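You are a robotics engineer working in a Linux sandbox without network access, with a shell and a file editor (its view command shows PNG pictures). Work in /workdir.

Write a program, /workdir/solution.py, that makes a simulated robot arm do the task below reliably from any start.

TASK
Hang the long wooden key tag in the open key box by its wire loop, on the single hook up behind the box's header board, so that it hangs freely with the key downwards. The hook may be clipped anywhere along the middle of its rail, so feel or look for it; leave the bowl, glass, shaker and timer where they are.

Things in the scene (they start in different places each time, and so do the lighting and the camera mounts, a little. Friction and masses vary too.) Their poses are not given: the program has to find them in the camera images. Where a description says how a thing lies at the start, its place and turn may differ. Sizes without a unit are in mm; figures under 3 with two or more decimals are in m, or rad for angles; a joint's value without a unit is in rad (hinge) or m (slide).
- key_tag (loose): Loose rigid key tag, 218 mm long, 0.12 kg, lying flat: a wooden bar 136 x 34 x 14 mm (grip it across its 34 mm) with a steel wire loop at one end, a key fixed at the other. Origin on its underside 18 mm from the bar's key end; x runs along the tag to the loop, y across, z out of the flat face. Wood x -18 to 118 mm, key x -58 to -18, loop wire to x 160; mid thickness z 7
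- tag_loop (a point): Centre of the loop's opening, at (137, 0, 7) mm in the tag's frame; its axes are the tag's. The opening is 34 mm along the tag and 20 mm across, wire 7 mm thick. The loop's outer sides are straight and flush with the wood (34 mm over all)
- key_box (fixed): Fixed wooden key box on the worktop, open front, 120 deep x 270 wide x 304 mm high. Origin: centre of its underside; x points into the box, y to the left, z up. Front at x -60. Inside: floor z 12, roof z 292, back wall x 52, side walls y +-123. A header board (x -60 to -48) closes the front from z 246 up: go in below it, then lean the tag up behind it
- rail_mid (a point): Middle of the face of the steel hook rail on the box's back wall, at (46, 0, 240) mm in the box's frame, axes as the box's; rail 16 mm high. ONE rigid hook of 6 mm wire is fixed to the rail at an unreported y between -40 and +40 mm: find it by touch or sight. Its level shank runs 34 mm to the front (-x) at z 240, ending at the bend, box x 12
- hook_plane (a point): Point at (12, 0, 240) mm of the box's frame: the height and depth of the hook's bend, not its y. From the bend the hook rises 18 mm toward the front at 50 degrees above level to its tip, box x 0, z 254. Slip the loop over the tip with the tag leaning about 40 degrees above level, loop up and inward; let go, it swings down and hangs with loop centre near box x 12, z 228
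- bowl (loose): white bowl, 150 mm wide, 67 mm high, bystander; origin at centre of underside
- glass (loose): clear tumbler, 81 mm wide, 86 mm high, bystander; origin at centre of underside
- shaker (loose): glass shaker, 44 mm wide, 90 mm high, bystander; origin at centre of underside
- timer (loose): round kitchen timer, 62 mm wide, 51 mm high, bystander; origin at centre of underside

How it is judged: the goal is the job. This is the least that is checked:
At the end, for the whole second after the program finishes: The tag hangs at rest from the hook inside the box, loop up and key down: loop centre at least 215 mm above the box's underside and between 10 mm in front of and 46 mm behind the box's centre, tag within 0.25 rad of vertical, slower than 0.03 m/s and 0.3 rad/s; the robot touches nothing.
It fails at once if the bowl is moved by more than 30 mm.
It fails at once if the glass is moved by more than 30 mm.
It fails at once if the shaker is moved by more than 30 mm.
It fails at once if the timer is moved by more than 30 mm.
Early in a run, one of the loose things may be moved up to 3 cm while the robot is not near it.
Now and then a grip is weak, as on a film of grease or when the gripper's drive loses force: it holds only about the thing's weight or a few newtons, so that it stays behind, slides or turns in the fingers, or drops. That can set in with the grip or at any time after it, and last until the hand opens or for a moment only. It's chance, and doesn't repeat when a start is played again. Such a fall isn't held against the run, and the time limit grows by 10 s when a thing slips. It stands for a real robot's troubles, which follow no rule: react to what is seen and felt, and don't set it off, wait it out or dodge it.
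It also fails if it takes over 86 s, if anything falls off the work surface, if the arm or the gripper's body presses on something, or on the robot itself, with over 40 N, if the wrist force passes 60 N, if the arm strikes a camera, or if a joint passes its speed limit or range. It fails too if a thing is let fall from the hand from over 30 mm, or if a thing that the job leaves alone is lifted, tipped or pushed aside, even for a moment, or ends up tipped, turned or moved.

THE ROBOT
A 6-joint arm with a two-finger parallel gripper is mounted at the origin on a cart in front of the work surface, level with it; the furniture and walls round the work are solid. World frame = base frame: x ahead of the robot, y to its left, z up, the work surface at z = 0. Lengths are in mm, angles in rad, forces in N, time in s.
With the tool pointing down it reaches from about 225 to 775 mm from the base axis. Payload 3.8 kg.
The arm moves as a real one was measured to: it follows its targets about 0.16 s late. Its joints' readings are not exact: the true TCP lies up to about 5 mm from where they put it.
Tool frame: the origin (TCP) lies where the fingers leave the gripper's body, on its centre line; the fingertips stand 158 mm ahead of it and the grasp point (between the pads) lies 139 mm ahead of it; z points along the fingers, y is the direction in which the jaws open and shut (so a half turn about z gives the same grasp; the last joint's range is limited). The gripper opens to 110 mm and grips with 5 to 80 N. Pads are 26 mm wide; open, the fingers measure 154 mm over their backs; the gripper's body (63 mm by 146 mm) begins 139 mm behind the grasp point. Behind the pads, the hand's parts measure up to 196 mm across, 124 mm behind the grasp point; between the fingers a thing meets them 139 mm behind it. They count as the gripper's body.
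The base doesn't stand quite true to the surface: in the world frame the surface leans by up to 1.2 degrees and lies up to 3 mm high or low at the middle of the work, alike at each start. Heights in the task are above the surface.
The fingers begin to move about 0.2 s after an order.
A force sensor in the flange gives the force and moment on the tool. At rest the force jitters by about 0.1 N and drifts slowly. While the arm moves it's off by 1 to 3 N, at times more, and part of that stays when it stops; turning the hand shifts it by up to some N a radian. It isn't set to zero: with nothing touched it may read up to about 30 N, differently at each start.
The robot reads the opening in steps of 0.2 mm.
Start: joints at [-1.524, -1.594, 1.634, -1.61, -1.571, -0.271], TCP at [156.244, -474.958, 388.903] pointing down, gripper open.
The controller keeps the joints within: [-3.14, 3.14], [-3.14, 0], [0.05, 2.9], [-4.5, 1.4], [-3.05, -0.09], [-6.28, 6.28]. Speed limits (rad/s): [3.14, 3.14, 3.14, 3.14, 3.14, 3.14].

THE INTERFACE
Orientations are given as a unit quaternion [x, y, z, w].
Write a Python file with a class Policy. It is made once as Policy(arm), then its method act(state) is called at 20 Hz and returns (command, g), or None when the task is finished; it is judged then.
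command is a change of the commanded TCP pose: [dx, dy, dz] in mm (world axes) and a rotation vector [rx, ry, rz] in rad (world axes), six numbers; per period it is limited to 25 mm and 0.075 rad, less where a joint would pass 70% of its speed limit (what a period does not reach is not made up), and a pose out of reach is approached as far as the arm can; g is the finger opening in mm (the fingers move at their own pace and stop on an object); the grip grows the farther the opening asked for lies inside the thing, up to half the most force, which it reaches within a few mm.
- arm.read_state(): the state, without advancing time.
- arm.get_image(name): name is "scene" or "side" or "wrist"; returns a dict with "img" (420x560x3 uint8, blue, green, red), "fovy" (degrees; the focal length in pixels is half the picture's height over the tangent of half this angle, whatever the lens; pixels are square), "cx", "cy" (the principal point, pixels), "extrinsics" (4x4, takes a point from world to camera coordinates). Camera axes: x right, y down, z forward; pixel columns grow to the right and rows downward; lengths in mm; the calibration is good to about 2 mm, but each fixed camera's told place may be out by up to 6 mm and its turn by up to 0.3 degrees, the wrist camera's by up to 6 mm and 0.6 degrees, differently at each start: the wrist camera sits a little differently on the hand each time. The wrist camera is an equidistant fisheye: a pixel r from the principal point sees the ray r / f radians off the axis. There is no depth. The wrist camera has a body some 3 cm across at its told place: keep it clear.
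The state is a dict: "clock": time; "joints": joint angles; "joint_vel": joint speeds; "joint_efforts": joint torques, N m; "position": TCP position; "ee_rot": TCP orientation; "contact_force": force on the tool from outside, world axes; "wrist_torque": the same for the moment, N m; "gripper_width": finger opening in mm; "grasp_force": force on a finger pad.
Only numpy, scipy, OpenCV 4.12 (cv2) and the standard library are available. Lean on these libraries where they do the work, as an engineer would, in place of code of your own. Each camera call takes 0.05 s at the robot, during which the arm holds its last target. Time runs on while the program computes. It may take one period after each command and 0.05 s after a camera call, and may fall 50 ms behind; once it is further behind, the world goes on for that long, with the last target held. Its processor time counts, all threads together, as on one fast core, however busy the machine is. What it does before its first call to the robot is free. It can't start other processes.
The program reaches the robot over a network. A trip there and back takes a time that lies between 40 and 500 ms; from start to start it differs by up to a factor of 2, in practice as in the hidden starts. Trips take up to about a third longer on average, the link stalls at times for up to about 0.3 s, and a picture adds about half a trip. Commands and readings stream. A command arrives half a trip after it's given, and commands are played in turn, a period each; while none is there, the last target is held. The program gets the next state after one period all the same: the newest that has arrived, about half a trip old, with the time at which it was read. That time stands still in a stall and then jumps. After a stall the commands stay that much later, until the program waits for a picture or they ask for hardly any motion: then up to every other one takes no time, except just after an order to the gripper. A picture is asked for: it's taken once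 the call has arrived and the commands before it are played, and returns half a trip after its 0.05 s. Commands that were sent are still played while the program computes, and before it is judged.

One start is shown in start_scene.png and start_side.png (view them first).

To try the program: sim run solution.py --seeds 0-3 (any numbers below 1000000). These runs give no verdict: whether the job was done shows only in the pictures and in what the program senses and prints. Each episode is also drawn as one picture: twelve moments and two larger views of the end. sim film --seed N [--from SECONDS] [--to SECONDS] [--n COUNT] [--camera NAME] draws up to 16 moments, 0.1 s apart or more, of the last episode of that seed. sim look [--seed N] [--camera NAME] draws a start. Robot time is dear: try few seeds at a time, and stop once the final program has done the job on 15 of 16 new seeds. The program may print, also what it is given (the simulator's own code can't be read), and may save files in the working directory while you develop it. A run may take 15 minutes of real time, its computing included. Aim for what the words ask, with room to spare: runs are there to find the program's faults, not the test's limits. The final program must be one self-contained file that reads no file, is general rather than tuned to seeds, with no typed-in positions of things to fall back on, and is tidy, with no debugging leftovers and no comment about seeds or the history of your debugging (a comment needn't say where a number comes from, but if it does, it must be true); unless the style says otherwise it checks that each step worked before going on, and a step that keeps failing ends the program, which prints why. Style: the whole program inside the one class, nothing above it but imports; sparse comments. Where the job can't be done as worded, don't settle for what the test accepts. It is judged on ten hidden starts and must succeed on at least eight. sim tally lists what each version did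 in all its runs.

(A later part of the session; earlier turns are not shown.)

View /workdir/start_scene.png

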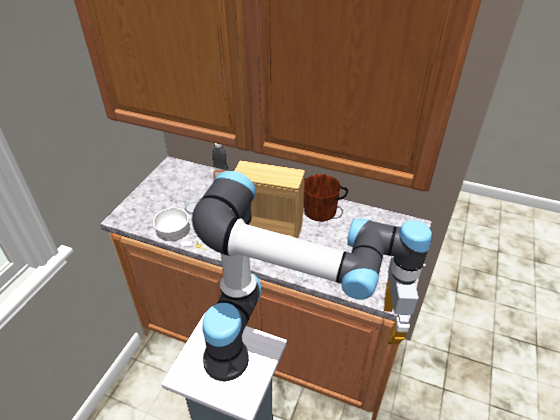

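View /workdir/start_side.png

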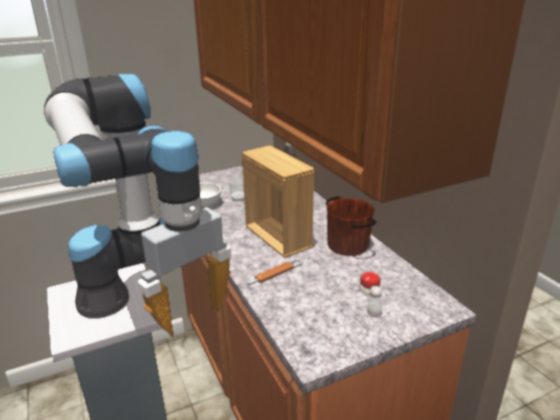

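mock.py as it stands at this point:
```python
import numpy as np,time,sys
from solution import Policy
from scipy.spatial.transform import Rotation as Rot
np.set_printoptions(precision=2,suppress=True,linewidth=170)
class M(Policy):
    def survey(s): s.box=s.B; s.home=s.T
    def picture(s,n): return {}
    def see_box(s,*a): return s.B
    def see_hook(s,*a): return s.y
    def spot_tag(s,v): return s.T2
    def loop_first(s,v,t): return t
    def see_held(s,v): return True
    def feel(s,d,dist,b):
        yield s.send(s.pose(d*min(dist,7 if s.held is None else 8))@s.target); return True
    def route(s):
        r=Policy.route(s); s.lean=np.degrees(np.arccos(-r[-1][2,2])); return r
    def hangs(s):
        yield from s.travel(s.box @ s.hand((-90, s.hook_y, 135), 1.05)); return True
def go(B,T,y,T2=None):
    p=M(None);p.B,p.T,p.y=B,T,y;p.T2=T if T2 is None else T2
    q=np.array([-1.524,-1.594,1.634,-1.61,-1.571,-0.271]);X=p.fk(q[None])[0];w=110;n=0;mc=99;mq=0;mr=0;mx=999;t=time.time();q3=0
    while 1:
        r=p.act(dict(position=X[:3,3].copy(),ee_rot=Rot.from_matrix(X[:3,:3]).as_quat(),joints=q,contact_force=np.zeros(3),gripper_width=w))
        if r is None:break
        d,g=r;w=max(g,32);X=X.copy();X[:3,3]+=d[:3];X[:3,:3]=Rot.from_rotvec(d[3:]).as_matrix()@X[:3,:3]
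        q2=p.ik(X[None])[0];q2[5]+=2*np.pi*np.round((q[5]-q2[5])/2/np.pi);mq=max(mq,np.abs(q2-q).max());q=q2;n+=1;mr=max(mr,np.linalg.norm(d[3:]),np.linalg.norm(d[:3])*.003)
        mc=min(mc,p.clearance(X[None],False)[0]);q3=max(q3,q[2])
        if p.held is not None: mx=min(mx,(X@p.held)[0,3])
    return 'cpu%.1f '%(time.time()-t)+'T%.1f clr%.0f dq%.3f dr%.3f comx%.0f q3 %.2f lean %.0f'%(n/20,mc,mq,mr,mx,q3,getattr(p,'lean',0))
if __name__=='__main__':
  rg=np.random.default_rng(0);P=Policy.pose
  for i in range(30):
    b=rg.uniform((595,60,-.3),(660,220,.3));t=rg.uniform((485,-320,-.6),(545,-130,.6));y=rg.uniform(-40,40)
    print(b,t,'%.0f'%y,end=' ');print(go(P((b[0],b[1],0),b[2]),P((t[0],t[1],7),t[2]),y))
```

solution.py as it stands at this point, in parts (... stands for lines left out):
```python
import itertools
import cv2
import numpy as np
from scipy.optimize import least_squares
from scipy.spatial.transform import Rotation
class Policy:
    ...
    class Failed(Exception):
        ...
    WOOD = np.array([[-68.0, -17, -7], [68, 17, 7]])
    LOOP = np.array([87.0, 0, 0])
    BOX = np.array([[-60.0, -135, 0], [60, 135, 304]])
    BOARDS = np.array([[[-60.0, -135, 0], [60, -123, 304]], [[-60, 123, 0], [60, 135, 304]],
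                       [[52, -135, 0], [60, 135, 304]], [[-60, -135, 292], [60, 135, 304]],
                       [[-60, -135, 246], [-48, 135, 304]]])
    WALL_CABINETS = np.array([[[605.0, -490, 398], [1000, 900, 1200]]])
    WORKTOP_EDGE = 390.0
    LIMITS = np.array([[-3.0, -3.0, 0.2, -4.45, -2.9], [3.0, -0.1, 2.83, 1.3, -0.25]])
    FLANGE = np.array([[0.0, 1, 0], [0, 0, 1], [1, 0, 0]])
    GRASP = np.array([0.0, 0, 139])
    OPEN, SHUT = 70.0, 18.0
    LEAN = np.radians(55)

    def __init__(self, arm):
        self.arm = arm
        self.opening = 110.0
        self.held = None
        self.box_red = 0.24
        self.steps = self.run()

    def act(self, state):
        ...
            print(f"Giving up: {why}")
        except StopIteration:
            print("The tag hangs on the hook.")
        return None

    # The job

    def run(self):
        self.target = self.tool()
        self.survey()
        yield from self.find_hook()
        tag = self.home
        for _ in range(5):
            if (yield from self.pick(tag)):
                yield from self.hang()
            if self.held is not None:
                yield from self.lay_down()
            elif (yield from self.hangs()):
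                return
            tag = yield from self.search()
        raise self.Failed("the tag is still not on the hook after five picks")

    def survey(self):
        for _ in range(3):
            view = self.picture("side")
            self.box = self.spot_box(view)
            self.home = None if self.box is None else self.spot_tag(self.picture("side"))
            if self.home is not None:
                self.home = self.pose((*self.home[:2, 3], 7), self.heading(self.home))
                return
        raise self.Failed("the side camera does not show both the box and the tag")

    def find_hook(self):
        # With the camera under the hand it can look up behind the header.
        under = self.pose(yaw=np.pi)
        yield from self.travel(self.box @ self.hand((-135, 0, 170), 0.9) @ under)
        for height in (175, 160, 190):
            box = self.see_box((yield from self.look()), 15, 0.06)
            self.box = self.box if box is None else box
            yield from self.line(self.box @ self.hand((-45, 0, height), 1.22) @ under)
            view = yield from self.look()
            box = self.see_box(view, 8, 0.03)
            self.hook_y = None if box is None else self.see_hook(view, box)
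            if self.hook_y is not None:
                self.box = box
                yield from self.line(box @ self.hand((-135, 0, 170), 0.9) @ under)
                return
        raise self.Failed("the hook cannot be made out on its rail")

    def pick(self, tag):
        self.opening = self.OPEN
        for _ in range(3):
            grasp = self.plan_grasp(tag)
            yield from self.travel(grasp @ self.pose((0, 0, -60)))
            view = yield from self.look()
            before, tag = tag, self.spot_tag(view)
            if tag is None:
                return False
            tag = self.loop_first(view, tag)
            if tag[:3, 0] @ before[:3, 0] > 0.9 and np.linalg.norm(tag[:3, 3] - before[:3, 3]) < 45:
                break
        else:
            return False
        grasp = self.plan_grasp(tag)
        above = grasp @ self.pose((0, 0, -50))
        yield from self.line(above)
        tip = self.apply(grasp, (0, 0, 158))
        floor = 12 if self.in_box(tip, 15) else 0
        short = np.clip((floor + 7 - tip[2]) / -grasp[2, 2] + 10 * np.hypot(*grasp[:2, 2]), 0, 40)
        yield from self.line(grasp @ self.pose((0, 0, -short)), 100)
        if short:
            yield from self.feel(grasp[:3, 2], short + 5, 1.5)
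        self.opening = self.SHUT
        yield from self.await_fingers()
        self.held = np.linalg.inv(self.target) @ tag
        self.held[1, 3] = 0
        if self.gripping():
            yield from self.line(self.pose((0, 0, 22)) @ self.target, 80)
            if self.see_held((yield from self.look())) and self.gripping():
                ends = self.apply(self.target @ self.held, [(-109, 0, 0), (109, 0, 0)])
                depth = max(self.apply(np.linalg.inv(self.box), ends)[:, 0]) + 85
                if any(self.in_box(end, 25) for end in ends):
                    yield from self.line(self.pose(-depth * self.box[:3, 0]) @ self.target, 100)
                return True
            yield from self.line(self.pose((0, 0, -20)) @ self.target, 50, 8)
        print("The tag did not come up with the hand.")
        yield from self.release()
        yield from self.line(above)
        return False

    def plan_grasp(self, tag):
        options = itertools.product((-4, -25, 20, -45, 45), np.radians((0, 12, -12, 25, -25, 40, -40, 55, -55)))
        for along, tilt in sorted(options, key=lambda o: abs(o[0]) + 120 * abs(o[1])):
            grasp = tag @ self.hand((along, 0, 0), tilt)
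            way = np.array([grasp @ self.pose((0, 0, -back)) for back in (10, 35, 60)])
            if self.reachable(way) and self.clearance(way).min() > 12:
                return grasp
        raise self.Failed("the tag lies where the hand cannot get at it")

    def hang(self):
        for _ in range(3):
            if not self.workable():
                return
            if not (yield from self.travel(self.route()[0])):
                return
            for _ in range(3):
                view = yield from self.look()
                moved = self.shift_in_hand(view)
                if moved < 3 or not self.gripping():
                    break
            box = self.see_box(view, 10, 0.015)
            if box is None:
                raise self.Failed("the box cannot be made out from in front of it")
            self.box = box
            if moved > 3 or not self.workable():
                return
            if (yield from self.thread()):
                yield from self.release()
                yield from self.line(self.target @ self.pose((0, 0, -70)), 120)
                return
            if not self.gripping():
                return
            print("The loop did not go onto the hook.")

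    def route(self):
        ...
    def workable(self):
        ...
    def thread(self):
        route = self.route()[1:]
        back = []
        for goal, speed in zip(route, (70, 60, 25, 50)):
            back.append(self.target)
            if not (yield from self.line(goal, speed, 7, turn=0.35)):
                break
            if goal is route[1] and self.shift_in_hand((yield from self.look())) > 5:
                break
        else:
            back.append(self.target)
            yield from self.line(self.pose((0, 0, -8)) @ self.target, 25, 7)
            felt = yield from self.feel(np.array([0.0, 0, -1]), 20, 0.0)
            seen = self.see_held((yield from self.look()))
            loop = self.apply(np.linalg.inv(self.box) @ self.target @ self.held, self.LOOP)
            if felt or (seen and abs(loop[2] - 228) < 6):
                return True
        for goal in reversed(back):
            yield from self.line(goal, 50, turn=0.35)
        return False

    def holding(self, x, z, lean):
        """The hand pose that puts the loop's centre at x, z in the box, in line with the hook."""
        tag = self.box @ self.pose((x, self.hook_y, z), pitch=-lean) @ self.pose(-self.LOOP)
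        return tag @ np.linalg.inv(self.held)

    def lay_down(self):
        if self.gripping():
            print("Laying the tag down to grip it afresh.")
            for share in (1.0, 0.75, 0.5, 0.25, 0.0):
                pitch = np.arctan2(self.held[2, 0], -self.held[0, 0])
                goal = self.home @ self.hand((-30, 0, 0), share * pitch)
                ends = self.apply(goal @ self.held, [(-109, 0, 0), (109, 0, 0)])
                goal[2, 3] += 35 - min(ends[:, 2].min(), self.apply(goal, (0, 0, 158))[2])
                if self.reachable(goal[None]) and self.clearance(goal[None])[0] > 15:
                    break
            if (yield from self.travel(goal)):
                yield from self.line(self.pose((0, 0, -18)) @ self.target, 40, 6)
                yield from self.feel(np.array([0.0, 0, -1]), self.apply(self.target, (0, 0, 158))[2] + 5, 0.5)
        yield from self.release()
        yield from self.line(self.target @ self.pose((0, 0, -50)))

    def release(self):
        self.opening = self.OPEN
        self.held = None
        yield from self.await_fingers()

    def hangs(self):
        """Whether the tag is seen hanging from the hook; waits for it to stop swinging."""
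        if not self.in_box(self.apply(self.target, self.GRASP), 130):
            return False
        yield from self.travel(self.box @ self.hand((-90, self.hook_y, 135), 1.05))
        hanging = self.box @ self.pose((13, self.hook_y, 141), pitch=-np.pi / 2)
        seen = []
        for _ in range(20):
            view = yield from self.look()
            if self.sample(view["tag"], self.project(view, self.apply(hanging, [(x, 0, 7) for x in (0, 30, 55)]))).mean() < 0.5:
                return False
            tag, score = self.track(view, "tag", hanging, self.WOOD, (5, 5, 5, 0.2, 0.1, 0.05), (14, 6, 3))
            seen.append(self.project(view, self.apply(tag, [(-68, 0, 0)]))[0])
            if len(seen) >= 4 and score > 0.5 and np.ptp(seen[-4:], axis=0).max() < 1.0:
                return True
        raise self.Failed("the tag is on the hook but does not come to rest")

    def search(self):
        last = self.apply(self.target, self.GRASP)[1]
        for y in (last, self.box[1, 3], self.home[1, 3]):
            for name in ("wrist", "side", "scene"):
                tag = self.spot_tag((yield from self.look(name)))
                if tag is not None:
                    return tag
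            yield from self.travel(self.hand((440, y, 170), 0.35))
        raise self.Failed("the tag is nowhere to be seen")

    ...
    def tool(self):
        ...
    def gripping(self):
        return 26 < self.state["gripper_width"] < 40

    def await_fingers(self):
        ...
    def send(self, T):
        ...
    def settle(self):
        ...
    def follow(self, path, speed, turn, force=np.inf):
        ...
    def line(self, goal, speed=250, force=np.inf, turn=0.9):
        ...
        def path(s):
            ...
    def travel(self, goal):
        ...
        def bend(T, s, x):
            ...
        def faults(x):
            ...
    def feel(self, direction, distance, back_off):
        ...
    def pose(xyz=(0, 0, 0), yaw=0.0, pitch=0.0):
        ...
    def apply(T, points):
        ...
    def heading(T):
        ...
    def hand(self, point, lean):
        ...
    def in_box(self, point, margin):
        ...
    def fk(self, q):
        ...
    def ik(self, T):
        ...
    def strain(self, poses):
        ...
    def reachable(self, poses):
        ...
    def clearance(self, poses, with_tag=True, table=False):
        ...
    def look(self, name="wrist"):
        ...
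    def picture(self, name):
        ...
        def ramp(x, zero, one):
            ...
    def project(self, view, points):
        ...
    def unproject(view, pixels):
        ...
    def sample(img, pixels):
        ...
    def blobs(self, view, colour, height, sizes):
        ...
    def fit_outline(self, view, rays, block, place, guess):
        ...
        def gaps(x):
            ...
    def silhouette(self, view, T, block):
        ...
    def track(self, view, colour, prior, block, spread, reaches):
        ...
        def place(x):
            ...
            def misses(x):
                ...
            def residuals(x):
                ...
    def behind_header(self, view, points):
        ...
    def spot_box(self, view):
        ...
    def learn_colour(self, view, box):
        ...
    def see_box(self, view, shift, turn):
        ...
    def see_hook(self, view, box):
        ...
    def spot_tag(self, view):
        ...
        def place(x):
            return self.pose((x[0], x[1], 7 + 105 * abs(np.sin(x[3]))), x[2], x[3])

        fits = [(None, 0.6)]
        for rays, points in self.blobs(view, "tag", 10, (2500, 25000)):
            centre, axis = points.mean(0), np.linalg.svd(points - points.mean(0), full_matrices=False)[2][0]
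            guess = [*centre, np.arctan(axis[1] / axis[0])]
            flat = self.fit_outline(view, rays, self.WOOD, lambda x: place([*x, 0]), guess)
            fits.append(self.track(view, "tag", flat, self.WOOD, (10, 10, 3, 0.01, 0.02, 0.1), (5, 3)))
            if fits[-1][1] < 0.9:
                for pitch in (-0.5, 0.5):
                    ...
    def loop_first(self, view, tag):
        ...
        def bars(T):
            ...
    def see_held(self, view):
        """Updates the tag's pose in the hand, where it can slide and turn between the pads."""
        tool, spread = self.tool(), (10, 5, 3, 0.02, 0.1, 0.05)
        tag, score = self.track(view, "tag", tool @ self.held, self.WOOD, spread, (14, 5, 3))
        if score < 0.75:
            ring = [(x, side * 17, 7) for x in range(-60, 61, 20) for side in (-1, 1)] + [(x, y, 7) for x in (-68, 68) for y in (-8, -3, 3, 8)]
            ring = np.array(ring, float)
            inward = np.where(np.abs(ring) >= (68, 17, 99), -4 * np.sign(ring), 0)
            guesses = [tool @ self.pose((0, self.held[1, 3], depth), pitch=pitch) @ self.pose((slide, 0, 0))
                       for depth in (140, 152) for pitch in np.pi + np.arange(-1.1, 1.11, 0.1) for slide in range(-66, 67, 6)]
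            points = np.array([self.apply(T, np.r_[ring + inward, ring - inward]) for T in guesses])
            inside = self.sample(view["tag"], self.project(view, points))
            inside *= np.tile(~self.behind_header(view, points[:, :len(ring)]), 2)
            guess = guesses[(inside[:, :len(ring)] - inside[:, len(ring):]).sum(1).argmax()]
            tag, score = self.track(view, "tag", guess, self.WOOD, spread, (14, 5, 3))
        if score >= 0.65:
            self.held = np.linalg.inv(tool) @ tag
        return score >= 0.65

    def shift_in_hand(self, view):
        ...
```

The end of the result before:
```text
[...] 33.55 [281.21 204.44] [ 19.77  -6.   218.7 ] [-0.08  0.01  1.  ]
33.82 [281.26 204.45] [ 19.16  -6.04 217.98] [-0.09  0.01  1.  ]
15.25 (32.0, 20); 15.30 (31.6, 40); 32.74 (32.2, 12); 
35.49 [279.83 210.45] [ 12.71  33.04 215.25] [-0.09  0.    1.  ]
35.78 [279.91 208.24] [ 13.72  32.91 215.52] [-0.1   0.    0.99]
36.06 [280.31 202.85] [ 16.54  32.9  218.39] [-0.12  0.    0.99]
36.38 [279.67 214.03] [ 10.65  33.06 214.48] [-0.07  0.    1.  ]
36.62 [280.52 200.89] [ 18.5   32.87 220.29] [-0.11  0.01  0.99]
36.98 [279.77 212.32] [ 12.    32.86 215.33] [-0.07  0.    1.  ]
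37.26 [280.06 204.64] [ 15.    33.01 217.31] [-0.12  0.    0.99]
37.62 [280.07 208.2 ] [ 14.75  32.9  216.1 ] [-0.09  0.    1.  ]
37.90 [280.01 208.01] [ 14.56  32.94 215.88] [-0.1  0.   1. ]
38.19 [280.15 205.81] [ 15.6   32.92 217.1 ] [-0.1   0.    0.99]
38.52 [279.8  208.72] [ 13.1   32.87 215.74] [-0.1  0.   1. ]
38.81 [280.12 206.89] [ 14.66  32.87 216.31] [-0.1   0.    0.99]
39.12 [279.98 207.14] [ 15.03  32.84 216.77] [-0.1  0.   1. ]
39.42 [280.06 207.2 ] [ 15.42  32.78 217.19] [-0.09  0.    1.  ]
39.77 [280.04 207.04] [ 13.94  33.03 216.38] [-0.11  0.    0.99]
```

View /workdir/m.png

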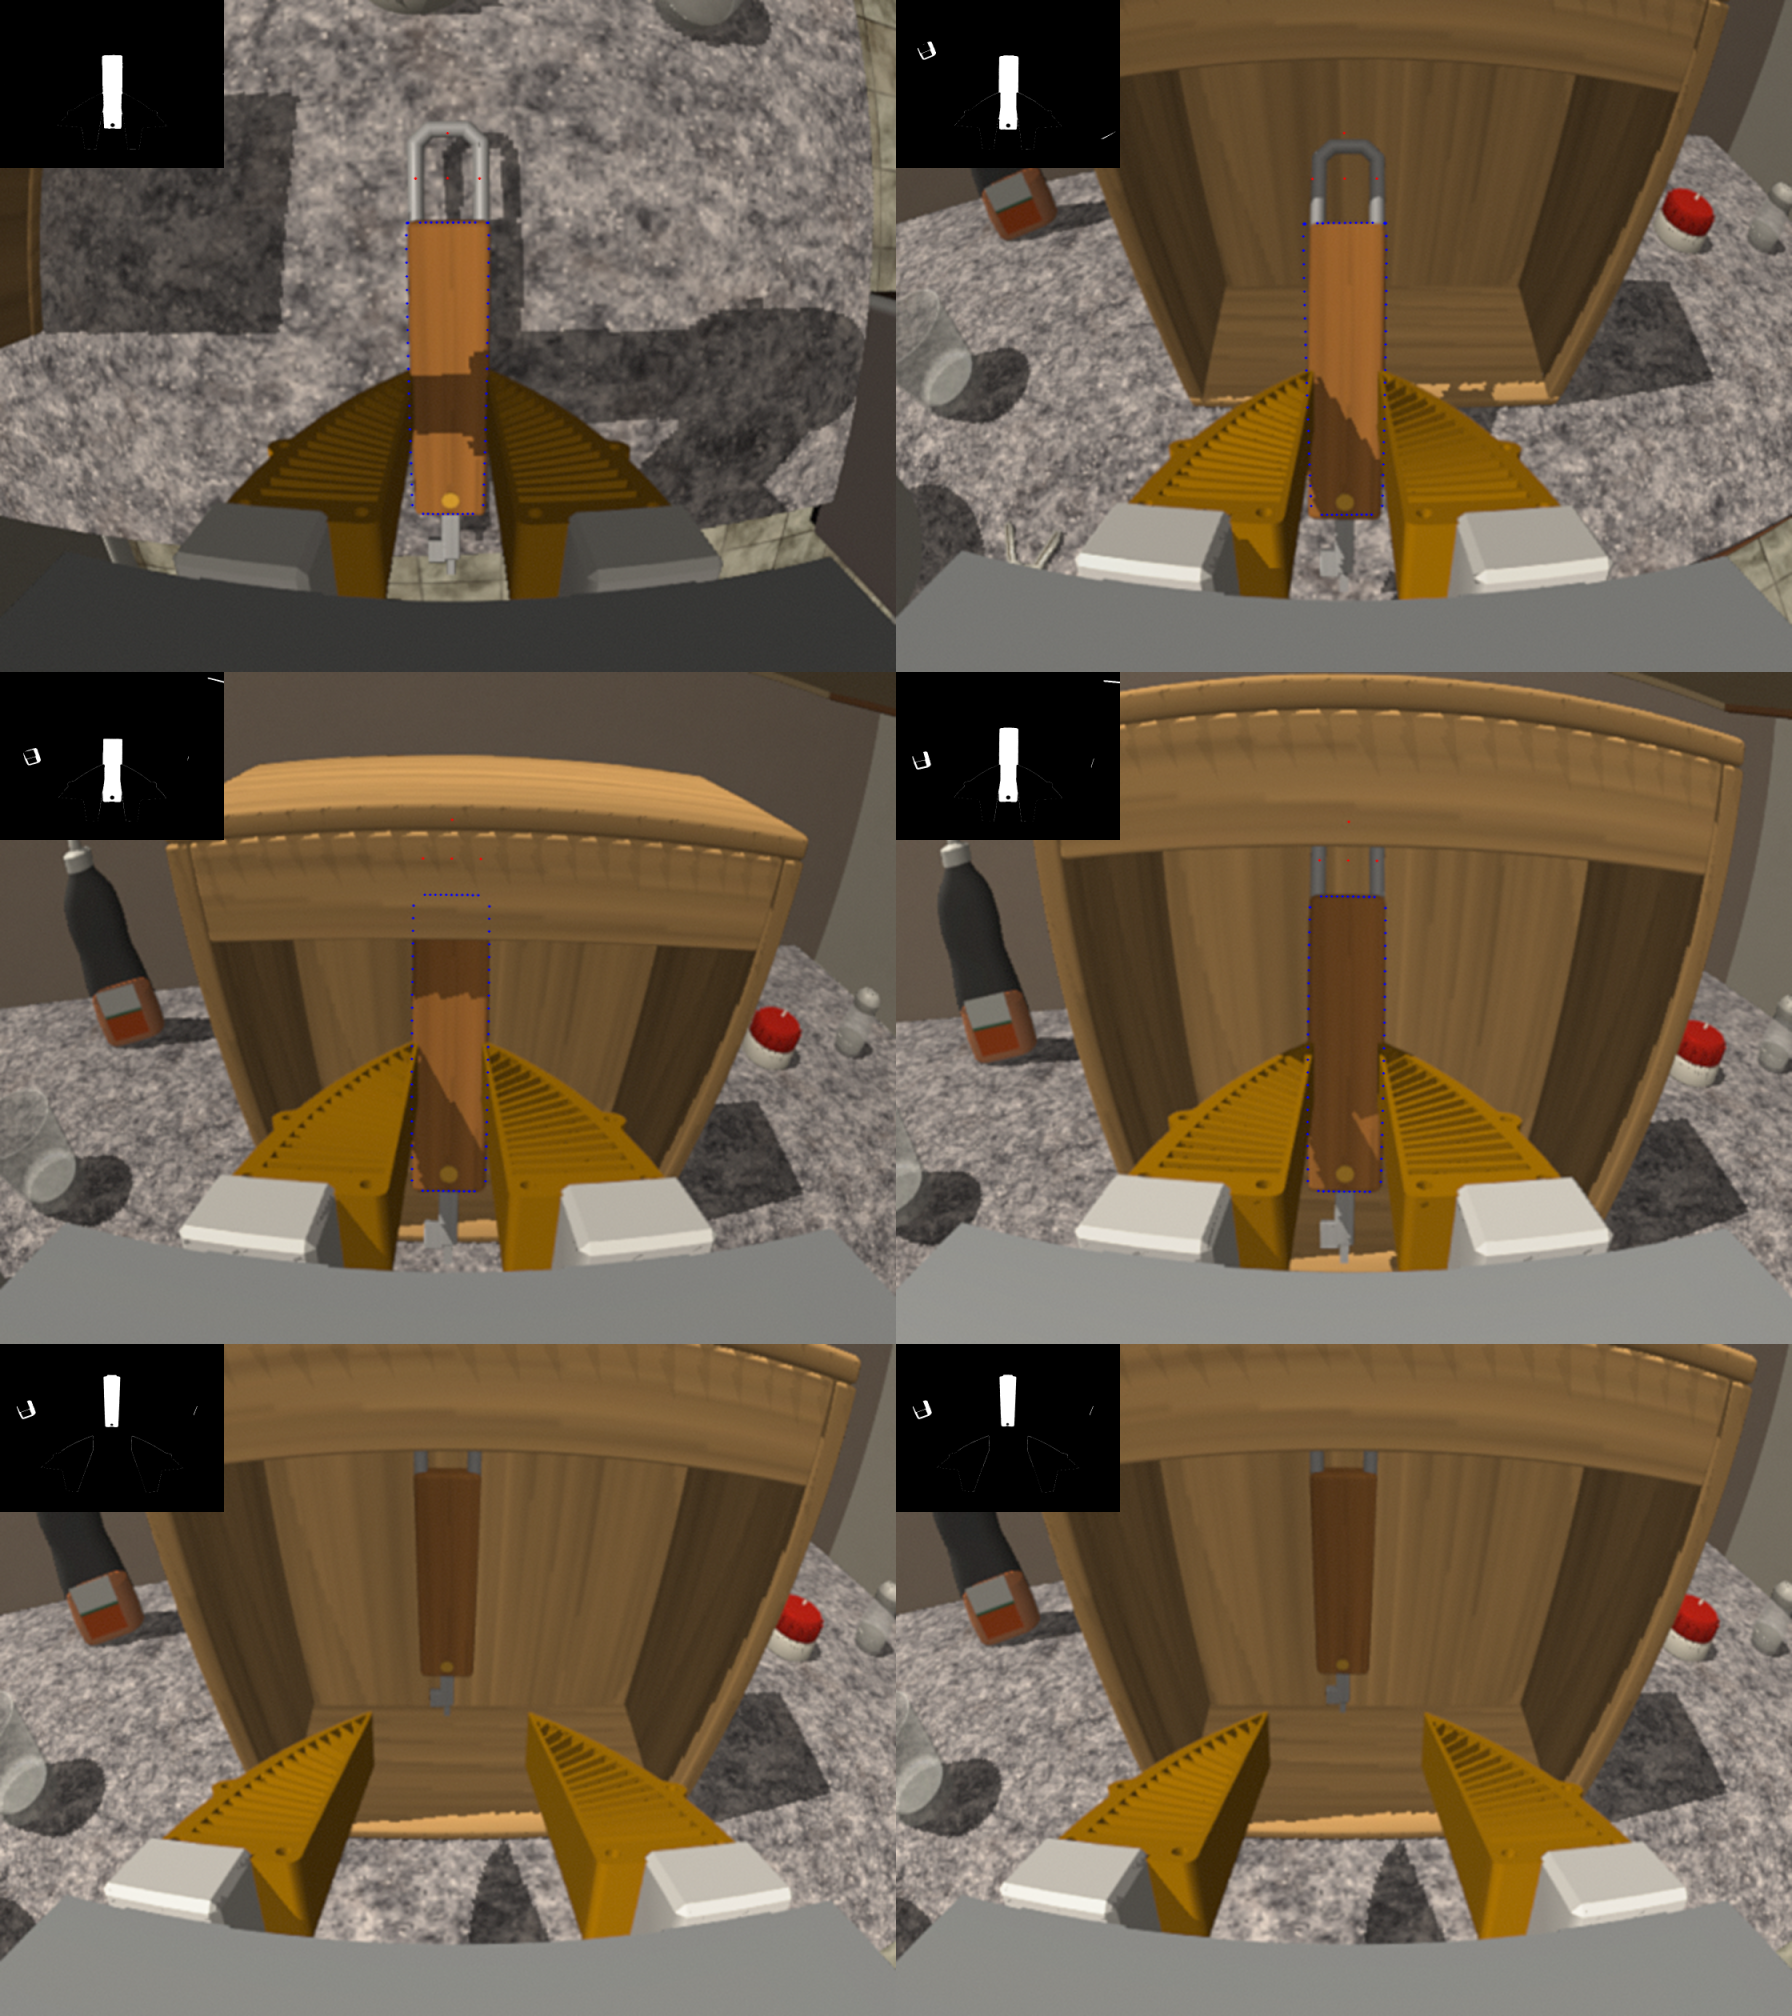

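```bash
cd /workdir; python3 - <<'E'
s=open('solution.py').read()
def rep(a,b):
    global s
    assert s.count(a)==1,a
    s=s.replace(a,b)
a=s.index('    def run(self'); b=s.index('    def find_hook(self')
s=s[:a]+'''    def run(self):
        self.target = self.tool()
        self.find_box()
        tag = self.spot_tag(self.picture("side"))
        yield from self.find_hook()
        for _ in range(6):
            self.at_hook = False
            if tag is None:
                tag = yield from self.search()
            if (yield from self.pick(tag)):
                yield from self.hang()
            if self.held is not None:
                yield from self.lay_down()
            if self.at_hook and (yield from self.hangs()):
                return
            tag = None
        raise self.Failed("the tag is still not on the hook after six picks")

    def find_box(self):
        for _ in range(3):
            self.box = self.spot_box(self.picture("side"))
            if self.box is not None:
                return
        raise self.Failed("the side camera does not show the box")

'''+s[b:]
rep("        self.held = None\n        self.box_red","        self.home = None\n        self.held = None\n        self.box_red")
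a=s.index('        grasp = self.plan_grasp(tag)\n        above'); b=s.index('    def plan_grasp(self')
s=s[:a]+'''        if self.home is None:
            self.home = self.pose((*tag[:2, 3], 7), self.heading(tag))
        grasp = self.plan_grasp(tag)
        yield from self.line(grasp @ self.pose((0, 0, -50)))
        tip = self.apply(grasp, self.TIP)
        floor = 12 if self.in_box(tip, 15) else 0
        short = np.clip((floor + 7 - tip[2]) / -grasp[2, 2] + 10 * np.hypot(*grasp[:2, 2]), 0, 40)
        yield from self.line(grasp @ self.pose((0, 0, -short)), 100)
        if short:
            yield from self.feel(grasp[:3, 2], short + 3, 1.3)
        self.opening = self.SHUT
        yield from self.await_fingers()
        self.held = np.linalg.inv(self.target) @ tag
        self.held[1, 3] = 0
        width = self.state["gripper_width"]
        if self.gripping() and (yield from self.line(self.pose((0, 0, 22)) @ self.target, 80)):
            seen = self.see_held((yield from self.look()))
            if seen and self.state["gripper_width"] > width - 1.2 and self.state["grasp_force"] > 25:
                return True
        print("The grip on the tag is not sound.")
        yield from self.line(self.pose((0, 0, -10)) @ self.target, 50, 8)
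        if self.gripping():
            yield from self.feel(self.DOWN, 10, 0.5)
        yield from self.release()
        return False

'''+s[b:]
rep('''                yield from self.release()
                yield from self.line(self.target @ self.pose((0, 0, -70)), 120)
                return
''','''                yield from self.release()
                return
''')
a=s.index('    def lay_down(self'); b=s.index('    def hangs(self')
s=s[:a]+'''    def lay_down(self):
        if self.gripping():
            print("Laying the tag down to grip it afresh.")
            self.at_hook = False
            pitch = np.arctan2(self.held[2, 0], -self.held[0, 0])
            for lean in np.linspace(np.clip(pitch, -0.6, 0.6), 0.15, 5):
                goal = self.home @ self.hand((self.held[0, 3] - 10, 0, 0), lean)
                ends = self.apply(goal @ self.held, [(-109, 0, 0), (109, 0, 0)])
                goal[2, 3] += 30 - min(*ends[:, 2], self.apply(goal, self.TIP)[2])
                if self.reachable(goal[None]) and self.clearance(goal[None])[0] > 15:
                    break
            if (yield from self.travel(goal)):
                # A tag that hangs askew turns level in the fingers as it meets the worktop.
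                yield from self.line(self.pose((0, 0, 18 - self.apply(goal, self.TIP)[2])) @ goal, 35, 10)
            if self.gripping():
                yield from self.feel(self.DOWN, self.apply(self.target, self.TIP)[2] + 4, 0.5)
        else:
            print("The tag has slipped out of the fingers.")
        yield from self.release()

    def release(self):
        self.opening = self.OPEN
        self.held = None
        yield from self.await_fingers()
        backs = [self.target @ self.pose((0, 0, -back)) for back in (60, 40, 20)]
        for back in backs:
            if self.reachable(back[None]) and self.clearance(back[None])[0] > 10:
                return (yield from self.line(back, 120))

'''+s[b:]
rep('''        if not self.in_box(self.apply(self.target, self.GRASP), 130):
            return False
''','')
rep("for _ in range(20):\n            view","for _ in range(60):\n            view")
rep('''            if goal is route[1] and self.shift_in_hand((yield from self.look())) > 5:
                break
''','''            self.at_hook = True
            if goal is route[1] and self.shift_in_hand((yield from self.look())) > 5:
                break
''')
rep("self.feel(np.array([0.0, 0, -1]), 20, 0.0)","self.feel(self.DOWN, 20, 0.0)")
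rep("    OPEN, SHUT","    TIP = np.array([0.0, 0, 158])\n    DOWN = np.array([0.0, 0, -1])\n    OPEN, SHUT")
rep('return 26 < self.state["gripper_width"] < 40','return self.SHUT + 2.5 < self.state["gripper_width"] < 42')
rep("(last, self.box[1, 3], self.home[1, 3])","(last, self.box[1, 3], self.box[1, 3] - 350, None)")
rep('''            yield from self.travel(self.hand((440, y, 170), 0.35))
''','''            if y is not None:
                yield from self.travel(self.hand((self.WORKTOP_EDGE + 50, y, 190), 0.3))
''')
rep("for pitch in (-0.5, 0.5):","for pitch in (-0.4, 0.4, -0.9, 0.9):")
rep("np.arange(-1.1, 1.11, 0.1) for slide in range(-66, 67, 6)","np.arange(-1.2, 1.21, 0.1) for slide in range(-102, 103, 6)")
open('solution.py','w').write(s)
d=open('dev.py').read()
d=d.replace("""    def survey(s):
        super().survey(); s.name='%.0f_%.0f'%tuple(s.box[:2,3]); s.log('name',s.name,six(s.box)[:4],six(s.home)[:4],s.sc)""","""    def find_box(s):
        super().find_box(); s.name='%.0f_%.0f'%tuple(s.box[:2,3]); s.log('name',s.name,six(s.box)[:4],s.sc)
    def spot_tag(s,v):
        r=super().spot_tag(v)
        if not v['fisheye'] or r is None: s.log('spot',s.pics[-1]['name'],six(r),s.sc)
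        return r""")
open('dev.py','w').write(d)
E
cat > mock.py <<'E'
import numpy as np,time,sys,io,contextlib
from solution import Policy
from scipy.spatial.transform import Rotation as Rot
np.set_printoptions(precision=2,suppress=True,linewidth=170)
class M(Policy):
    def find_box(s): s.box=s.B
    def picture(s,n): return {}
    def see_box(s,*a): return s.B
    def see_hook(s,*a): return s.y
    def spot_tag(s,v): return s.T
    def loop_first(s,v,t): return t
    def see_held(s,v): return True
    def feel(s,d,dist,b):
        for i in range(35): yield s.send(s.pose(d*min(dist,7)/35)@s.target)
        return True
    def look(s,n=0):
        for i in range(12): yield np.zeros(6)
    def release(s):
        if s.held is not None and not s.at_hook and s.gripping():
            T=s.target@s.held;s.T=s.pose((*T[:2,3],7),s.heading(T))
        yield from super().release()
    def hangs(s):
        yield from s.travel(s.box @ s.hand((-90, s.hook_y, 135), 1.05)); return True
    def thread(s):
        if s.T2 is not None:
            s.T,s.T2=s.T2,None;s.lost=True;yield np.zeros(6);yield np.zeros(6);return False
        r=yield from super().thread(); s.lean=np.degrees(np.arcsin((s.target@s.held)[2,0]));return r
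def go(B,T,y,T2=None):
    p=M(None);p.B,p.T,p.y,p.T2=B,T,y,T2;p.lost=False
    q=np.array([-1.524,-1.594,1.634,-1.61,-1.571,-0.271]);X=p.fk(q[None])[0];w=110;n=0;mc=99;mq=0;mr=0;mx=999;t=time.time();st=-99;q6=0;zt=99
    f=io.StringIO()
    while 1:
        with contextlib.redirect_stdout(f): r=p.act(dict(position=X[:3,3].copy(),ee_rot=Rot.from_matrix(X[:3,:3]).as_quat(),joints=q,contact_force=np.zeros(3),gripper_width=w,grasp_force=40))
        if r is None:break
        d,g=r;p.lost&=g<30;w=g if p.lost else max(g,32);X=X.copy();X[:3,3]+=d[:3];X[:3,:3]=Rot.from_rotvec(d[3:]).as_matrix()@X[:3,:3]
        q2=p.ik(X[None])[0];q2[5]+=2*np.pi*np.round((q[5]-q2[5])/2/np.pi);mq=max(mq,np.abs(q2-q).max());q=q2;n+=1;mr=max(mr,np.linalg.norm(d[3:]),np.linalg.norm(d[:3])*.003)
        mc=min(mc,p.clearance(X[None],False)[0]);st=max(st,p.strain(X[None])[0]);q6=max(q6,abs(q[5]));zt=min(zt,p.apply(X,p.TIP)[2])
        if p.held is not None: mx=min(mx,(X@p.held)[0,3])
    return 'T%.1f clr%.0f dq%.3f dr%.3f comx%.0f strain %.0f q6 %.1f z%.0f lean %.0f '%(n/20,mc,mq,mr,mx,st,q6,zt,getattr(p,'lean',0))+'|'.join(l[:14] if 'Giv' not in l else l for l in f.getvalue().split('\n')[1 if T2 is not None else 0:])
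if __name__=='__main__':
  rg=np.random.default_rng(0);P=Policy.pose
  for i in range(60):
    b=rg.uniform((605,60,-.25),(650,200,.25));t=rg.uniform((485,-320,-.6),(535,-130,.6));y=rg.uniform(-40,40)
    B=P((b[0],b[1],0),b[2]);k=i%4
    if k==0: u=rg.uniform((-130,-70,-.5,-.06),(-60,70,.5,0))
    if k==1: pt=rg.uniform(.3,1);u=np.array([48-109*np.cos(pt),rg.uniform(-50,50),rg.uniform(-.2,.2),-pt])
    if k==2:
        a=rg.uniform(-3.14,3.14);u=np.array([-60-20-109*abs(np.cos(a))-rg.uniform(0,40),rg.uniform(-150,100),a,0])
    if k==3: u=rg.uniform((-170,-330,-1.5,0),(-110,-250,1.5,0))
    T2=B@P((u[0],u[1],7+105*abs(np.sin(u[3]))),u[2],u[3])
    print(k,u,'x%.0f'%T2[0,3],go(B,P((t[0],t[1],7),t[2]),y,T2))
E
python3 mock.py | sort
```

```text
0 [-113.8    21.11   -0.24   -0.01] x503 T51.6 clr21 dq0.085 dr0.064 comx470 strain -0 q6 3.2 z0 lean 75 Laying the tag|The tag hangs |
0 [-62.25 -67.94   0.36  -0.  ] x569 T50.2 clr22 dq0.084 dr0.065 comx477 strain -7 q6 3.1 z0 lean 75 Laying the tag|The tag hangs |
0 [-71.71  40.19  -0.26  -0.01] x562 T50.8 clr22 dq0.085 dr0.064 comx471 strain 0 q6 3.2 z0 lean 75 Laying the tag|The tag hangs |
0 [-72.45 -15.22  -0.03  -0.01] x554 T36.8 clr20 dq0.089 dr0.064 comx474 strain -2 q6 3.5 z0 lean 55 The tag hangs |
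0 [-72.91 -39.61  -0.42  -0.03] x547 T49.9 clr22 dq0.086 dr0.065 comx441 strain 1 q6 3.0 z0 lean 73 Laying the tag|The tag hangs |
0 [-73.14  23.5    0.46  -0.  ] x574 T51.5 clr21 dq0.084 dr0.065 comx470 strain -4 q6 3.3 z0 lean 80 Laying the tag|The tag hangs |
0 [-74.76  41.89  -0.18  -0.01] x575 T50.2 clr22 dq0.085 dr0.065 comx466 strain -4 q6 3.2 z0 lean 80 Laying the tag|The tag hangs |
0 [-76.77 -54.62   0.12  -0.04] x560 T47.6 clr22 dq0.085 dr0.065 comx470 strain -1 q6 3.0 z0 lean 75 Laying the tag|The tag hangs |
0 [-78.94   6.11   0.44  -0.01] x558 T52.6 clr20 dq0.084 dr0.065 comx444 strain -3 q6 3.4 z0 lean 80 Laying the tag|The tag hangs |
0 [-84.78  15.59  -0.43  -0.05] x559 T56.6 clr20 dq0.085 dr0.065 comx421 strain -4 q6 3.4 z0 lean 80 Laying the tag|The tag hangs |
0 [-89.17 -64.37   0.21  -0.03] x524 T36.8 clr20 dq0.084 dr0.065 comx445 strain -5 q6 3.5 z0 lean 55 The tag hangs |
0 [-90.77 -29.62  -0.09  -0.01] x550 T51.1 clr19 dq0.085 dr0.065 comx446 strain -7 q6 3.3 z0 lean 80 Laying the tag|The tag hangs |
0 [-93.94  46.58   0.15  -0.05] x520 T38.2 clr16 dq0.084 dr0.065 comx413 strain 1 q6 3.4 z0 lean 62 The tag hangs |
0 [-96.04  29.22  -0.18  -0.01] x509 T48.6 clr10 dq0.083 dr0.065 comx443 strain -7 q6 2.9 z0 lean 73 Laying the tag|The tag hangs |
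0 [-96.94  57.77   0.27  -0.01] x531 T38.2 clr11 dq0.087 dr0.065 comx432 strain -1 q6 3.4 z0 lean 65 The tag hangs |
1 [-23.01  42.35  -0.09  -0.86] x616 T33.5 clr10 dq0.085 dr0.065 comx494 strain -4 q6 2.9 z0 lean 77 The tag hangs |
1 [-25.79  -6.08   0.04  -0.83] x618 T32.9 clr22 dq0.083 dr0.064 comx491 strain -2 q6 3.0 z0 lean 78 The tag hangs |
1 [-26.06 -41.33  -0.03  -0.82] x615 T33.4 clr20 dq0.084 dr0.064 comx478 strain -3 q6 3.1 z0 lean 77 The tag hangs |
1 [-26.28  35.19  -0.14  -0.82] x590 T35.3 clr14 dq0.085 dr0.064 comx473 strain 0 q6 3.1 z0 lean 73 The tag hangs |
1 [-30.13 -18.2    0.08  -0.77] x577 T36.1 clr22 dq0.090 dr0.064 comx462 strain -2 q6 3.3 z0 lean 75 The tag hangs |
1 [-42.9   41.    -0.18  -0.58] x593 T35.5 clr10 dq0.085 dr0.065 comx477 strain -0 q6 3.4 z0 lean 77 The tag hangs |
1 [-42.98 -30.15  -0.16  -0.58] x560 T34.9 clr11 dq0.085 dr0.065 comx466 strain -3 q6 3.4 z0 lean 75 The tag hangs |
1 [-43.36  41.03   0.02  -0.58] x601 T35.5 clr11 dq0.084 dr0.065 comx474 strain -0 q6 3.4 z0 lean 80 The tag hangs |
1 [-44.77   7.69   0.01  -0.55] x568 T33.4 clr7 dq0.084 dr0.064 comx467 strain -1 q6 2.9 z0 lean 75 The tag hangs |
1 [-47.14  -7.73  -0.19  -0.51] x557 T37.1 clr18 dq0.086 dr0.064 comx440 strain 0 q6 3.6 z0 lean 80 The tag hangs |
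1 [-49.65  19.53   0.08  -0.46] x582 T34.1 clr11 dq0.085 dr0.065 comx477 strain -2 q6 3.1 z0 lean 75 The tag hangs |
1 [-52.39 -48.63  -0.03  -0.4 ] x602 T33.0 clr20 dq0.083 dr0.065 comx481 strain -3 q6 3.0 z0 lean 63 The tag hangs |
1 [-52.58 -18.74   0.09  -0.4 ] x584 T46.0 clr22 dq0.084 dr0.064 comx483 strain -6 q6 2.9 z0 lean 75 Laying the tag|The tag hangs |
1 [-53.01 -42.36   0.01  -0.39] x566 T33.6 clr21 dq0.085 dr0.065 comx468 strain 0 q6 3.1 z0 lean 63 The tag hangs |
1 [-53.2   16.92  -0.2   -0.38] x562 T47.1 clr22 dq0.083 dr0.064 comx448 strain -2 q6 2.9 z0 lean 72 Laying the tag|The tag hangs |
2 [-101.66   39.49    1.38    0.  ] x521 T16.6 clr24 dq0.085 dr0.065 comx487 strain -11 q6 2.9 z0 lean 0 Giving up: the tag lies where the hand cannot get at it|
2 [-109.72   81.72   -1.74    0.  ] x525 T55.5 clr14 dq0.086 dr0.065 comx416 strain 1 q6 3.6 z0 lean 80 Laying the tag|The tag hangs |
2 [-117.41 -114.04    1.31    0.  ] x489 T51.2 clr18 dq0.085 dr0.064 comx466 strain -1 q6 3.2 z0 lean 75 Laying the tag|The tag hangs |
2 [-123.36 -106.72   -1.48    0.  ] x526 T49.9 clr19 dq0.084 dr0.065 comx477 strain -0 q6 2.9 z0 lean 75 Laying the tag|The tag hangs |
2 [-124.46   85.95   -1.42    0.  ] x505 T49.1 clr21 dq0.084 dr0.064 comx478 strain -6 q6 3.0 z0 lean 75 Laying the tag|The tag hangs |
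2 [-143.17 -111.93    2.08    0.  ] x487 T41.0 clr11 dq0.083 dr0.065 comx486 strain -15 q6 3.3 z0 lean 80 The tag hangs |
2 [-149.03   22.11    1.17    0.  ] x460 T39.1 clr17 dq0.084 dr0.065 comx460 strain -7 q6 3.1 z0 lean 72 The tag hangs |
2 [-150.77  -13.56   -1.      0.  ] x472 T37.4 clr14 dq0.083 dr0.065 comx472 strain -7 q6 3.1 z0 lean 75 The tag hangs |
2 [-171.07   24.04    2.5     0.  ] x443 T44.5 clr21 dq0.084 dr0.065 comx443 strain -0 q6 4.0 z0 lean 78 The tag hangs |
2 [-178.49   -5.01   -2.68    0.  ] x468 T41.0 clr21 dq0.085 dr0.064 comx468 strain -7 q6 3.3 z0 lean 78 The tag hangs |
2 [-192.18  -39.91    0.81    0.  ] x443 T35.5 clr22 dq0.084 dr0.064 comx443 strain 0 q6 3.0 z0 lean 75 The tag hangs |
2 [-219.11   78.46    0.02    0.  ] x405 T36.9 clr22 dq0.085 dr0.064 comx405 strain -11 q6 3.0 z0 lean 75 The tag hangs |
2 [-219.81   94.57   -3.1     0.  ] x410 T41.8 clr21 dq0.084 dr0.065 comx410 strain -3 q6 3.2 z0 lean 75 The tag hangs |
2 [-228.28 -104.26   -0.07    0.  ] x415 T36.0 clr22 dq0.083 dr0.065 comx415 strain -0 q6 3.0 z0 lean 75 The tag hangs |
2 [-91.99  27.91  -1.52   0.  ] x520 T18.3 clr22 dq0.085 dr0.064 comx476 strain -10 q6 3.2 z0 lean 0 Giving up: the tag lies where the hand cannot get at it|
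3 [-112.04 -285.02   -0.72    0.  ] x457 T40.3 clr22 dq0.085 dr0.065 comx425 strain 1 q6 3.6 z0 lean 80 The tag hangs |
3 [-112.25 -324.22   -0.      0.  ] x470 T40.4 clr19 dq0.085 dr0.065 comx467 strain -2 q6 3.3 z0 lean 77 The tag hangs |
3 [-113.96 -301.38    0.21    0.  ] x543 T37.7 clr18 dq0.085 dr0.065 comx469 strain 0 q6 3.0 z0 lean 72 The tag hangs |
3 [-123.31 -258.92    0.39    0.  ] x537 T39.0 clr22 dq0.082 dr0.065 comx477 strain -5 q6 3.1 z0 lean 78 The tag hangs |
3 [-123.46 -305.29   -0.69    0.  ] x424 T41.4 clr18 dq0.084 dr0.065 comx412 strain 0 q6 3.6 z0 lean 80 The tag hangs |
3 [-124.54 -290.21    0.09    0.  ] x513 T38.8 clr22 dq0.084 dr0.064 comx473 strain -1 q6 3.2 z0 lean 78 The tag hangs |
3 [-125.84 -266.35    0.27    0.  ] x513 T37.7 clr22 dq0.085 dr0.064 comx474 strain -1 q6 3.1 z0 lean 75 The tag hangs |
3 [-128.64 -301.55    1.25    0.  ] x499 T38.9 clr22 dq0.084 dr0.064 comx479 strain -17 q6 3.2 z0 lean 75 The tag hangs |
3 [-131.38 -271.94   -1.25    0.  ] x432 T41.0 clr21 dq0.085 dr0.065 comx422 strain 1 q6 3.6 z0 lean 80 The tag hangs |
3 [-139.27 -328.08   -1.01    0.  ] x510 T37.5 clr22 dq0.084 dr0.065 comx464 strain -0 q6 3.0 z0 lean 73 The tag hangs |
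3 [-139.52 -282.45    0.67    0.  ] x476 T37.1 clr21 dq0.084 dr0.065 comx451 strain -10 q6 3.1 z0 lean 72 The tag hangs |
3 [-146.52 -324.1    -0.07    0.  ] x513 T37.3 clr22 dq0.085 dr0.065 comx475 strain -1 q6 3.1 z0 lean 75 The tag hangs |
3 [-160.11 -259.85    1.18    0.  ] x466 T39.0 clr22 dq0.084 dr0.065 comx466 strain -3 q6 3.3 z0 lean 78 The tag hangs |
3 [-165.12 -259.98    1.33    0.  ] x452 T39.2 clr21 dq0.084 dr0.065 comx452 strain -10 q6 3.3 z0 lean 78 The tag hangs |
3 [-166.08 -263.2    -0.35    0.  ] x480 T38.1 clr22 dq0.083 dr0.065 comx477 strain -4 q6 3.2 z0 lean 80 The tag hangs |
```

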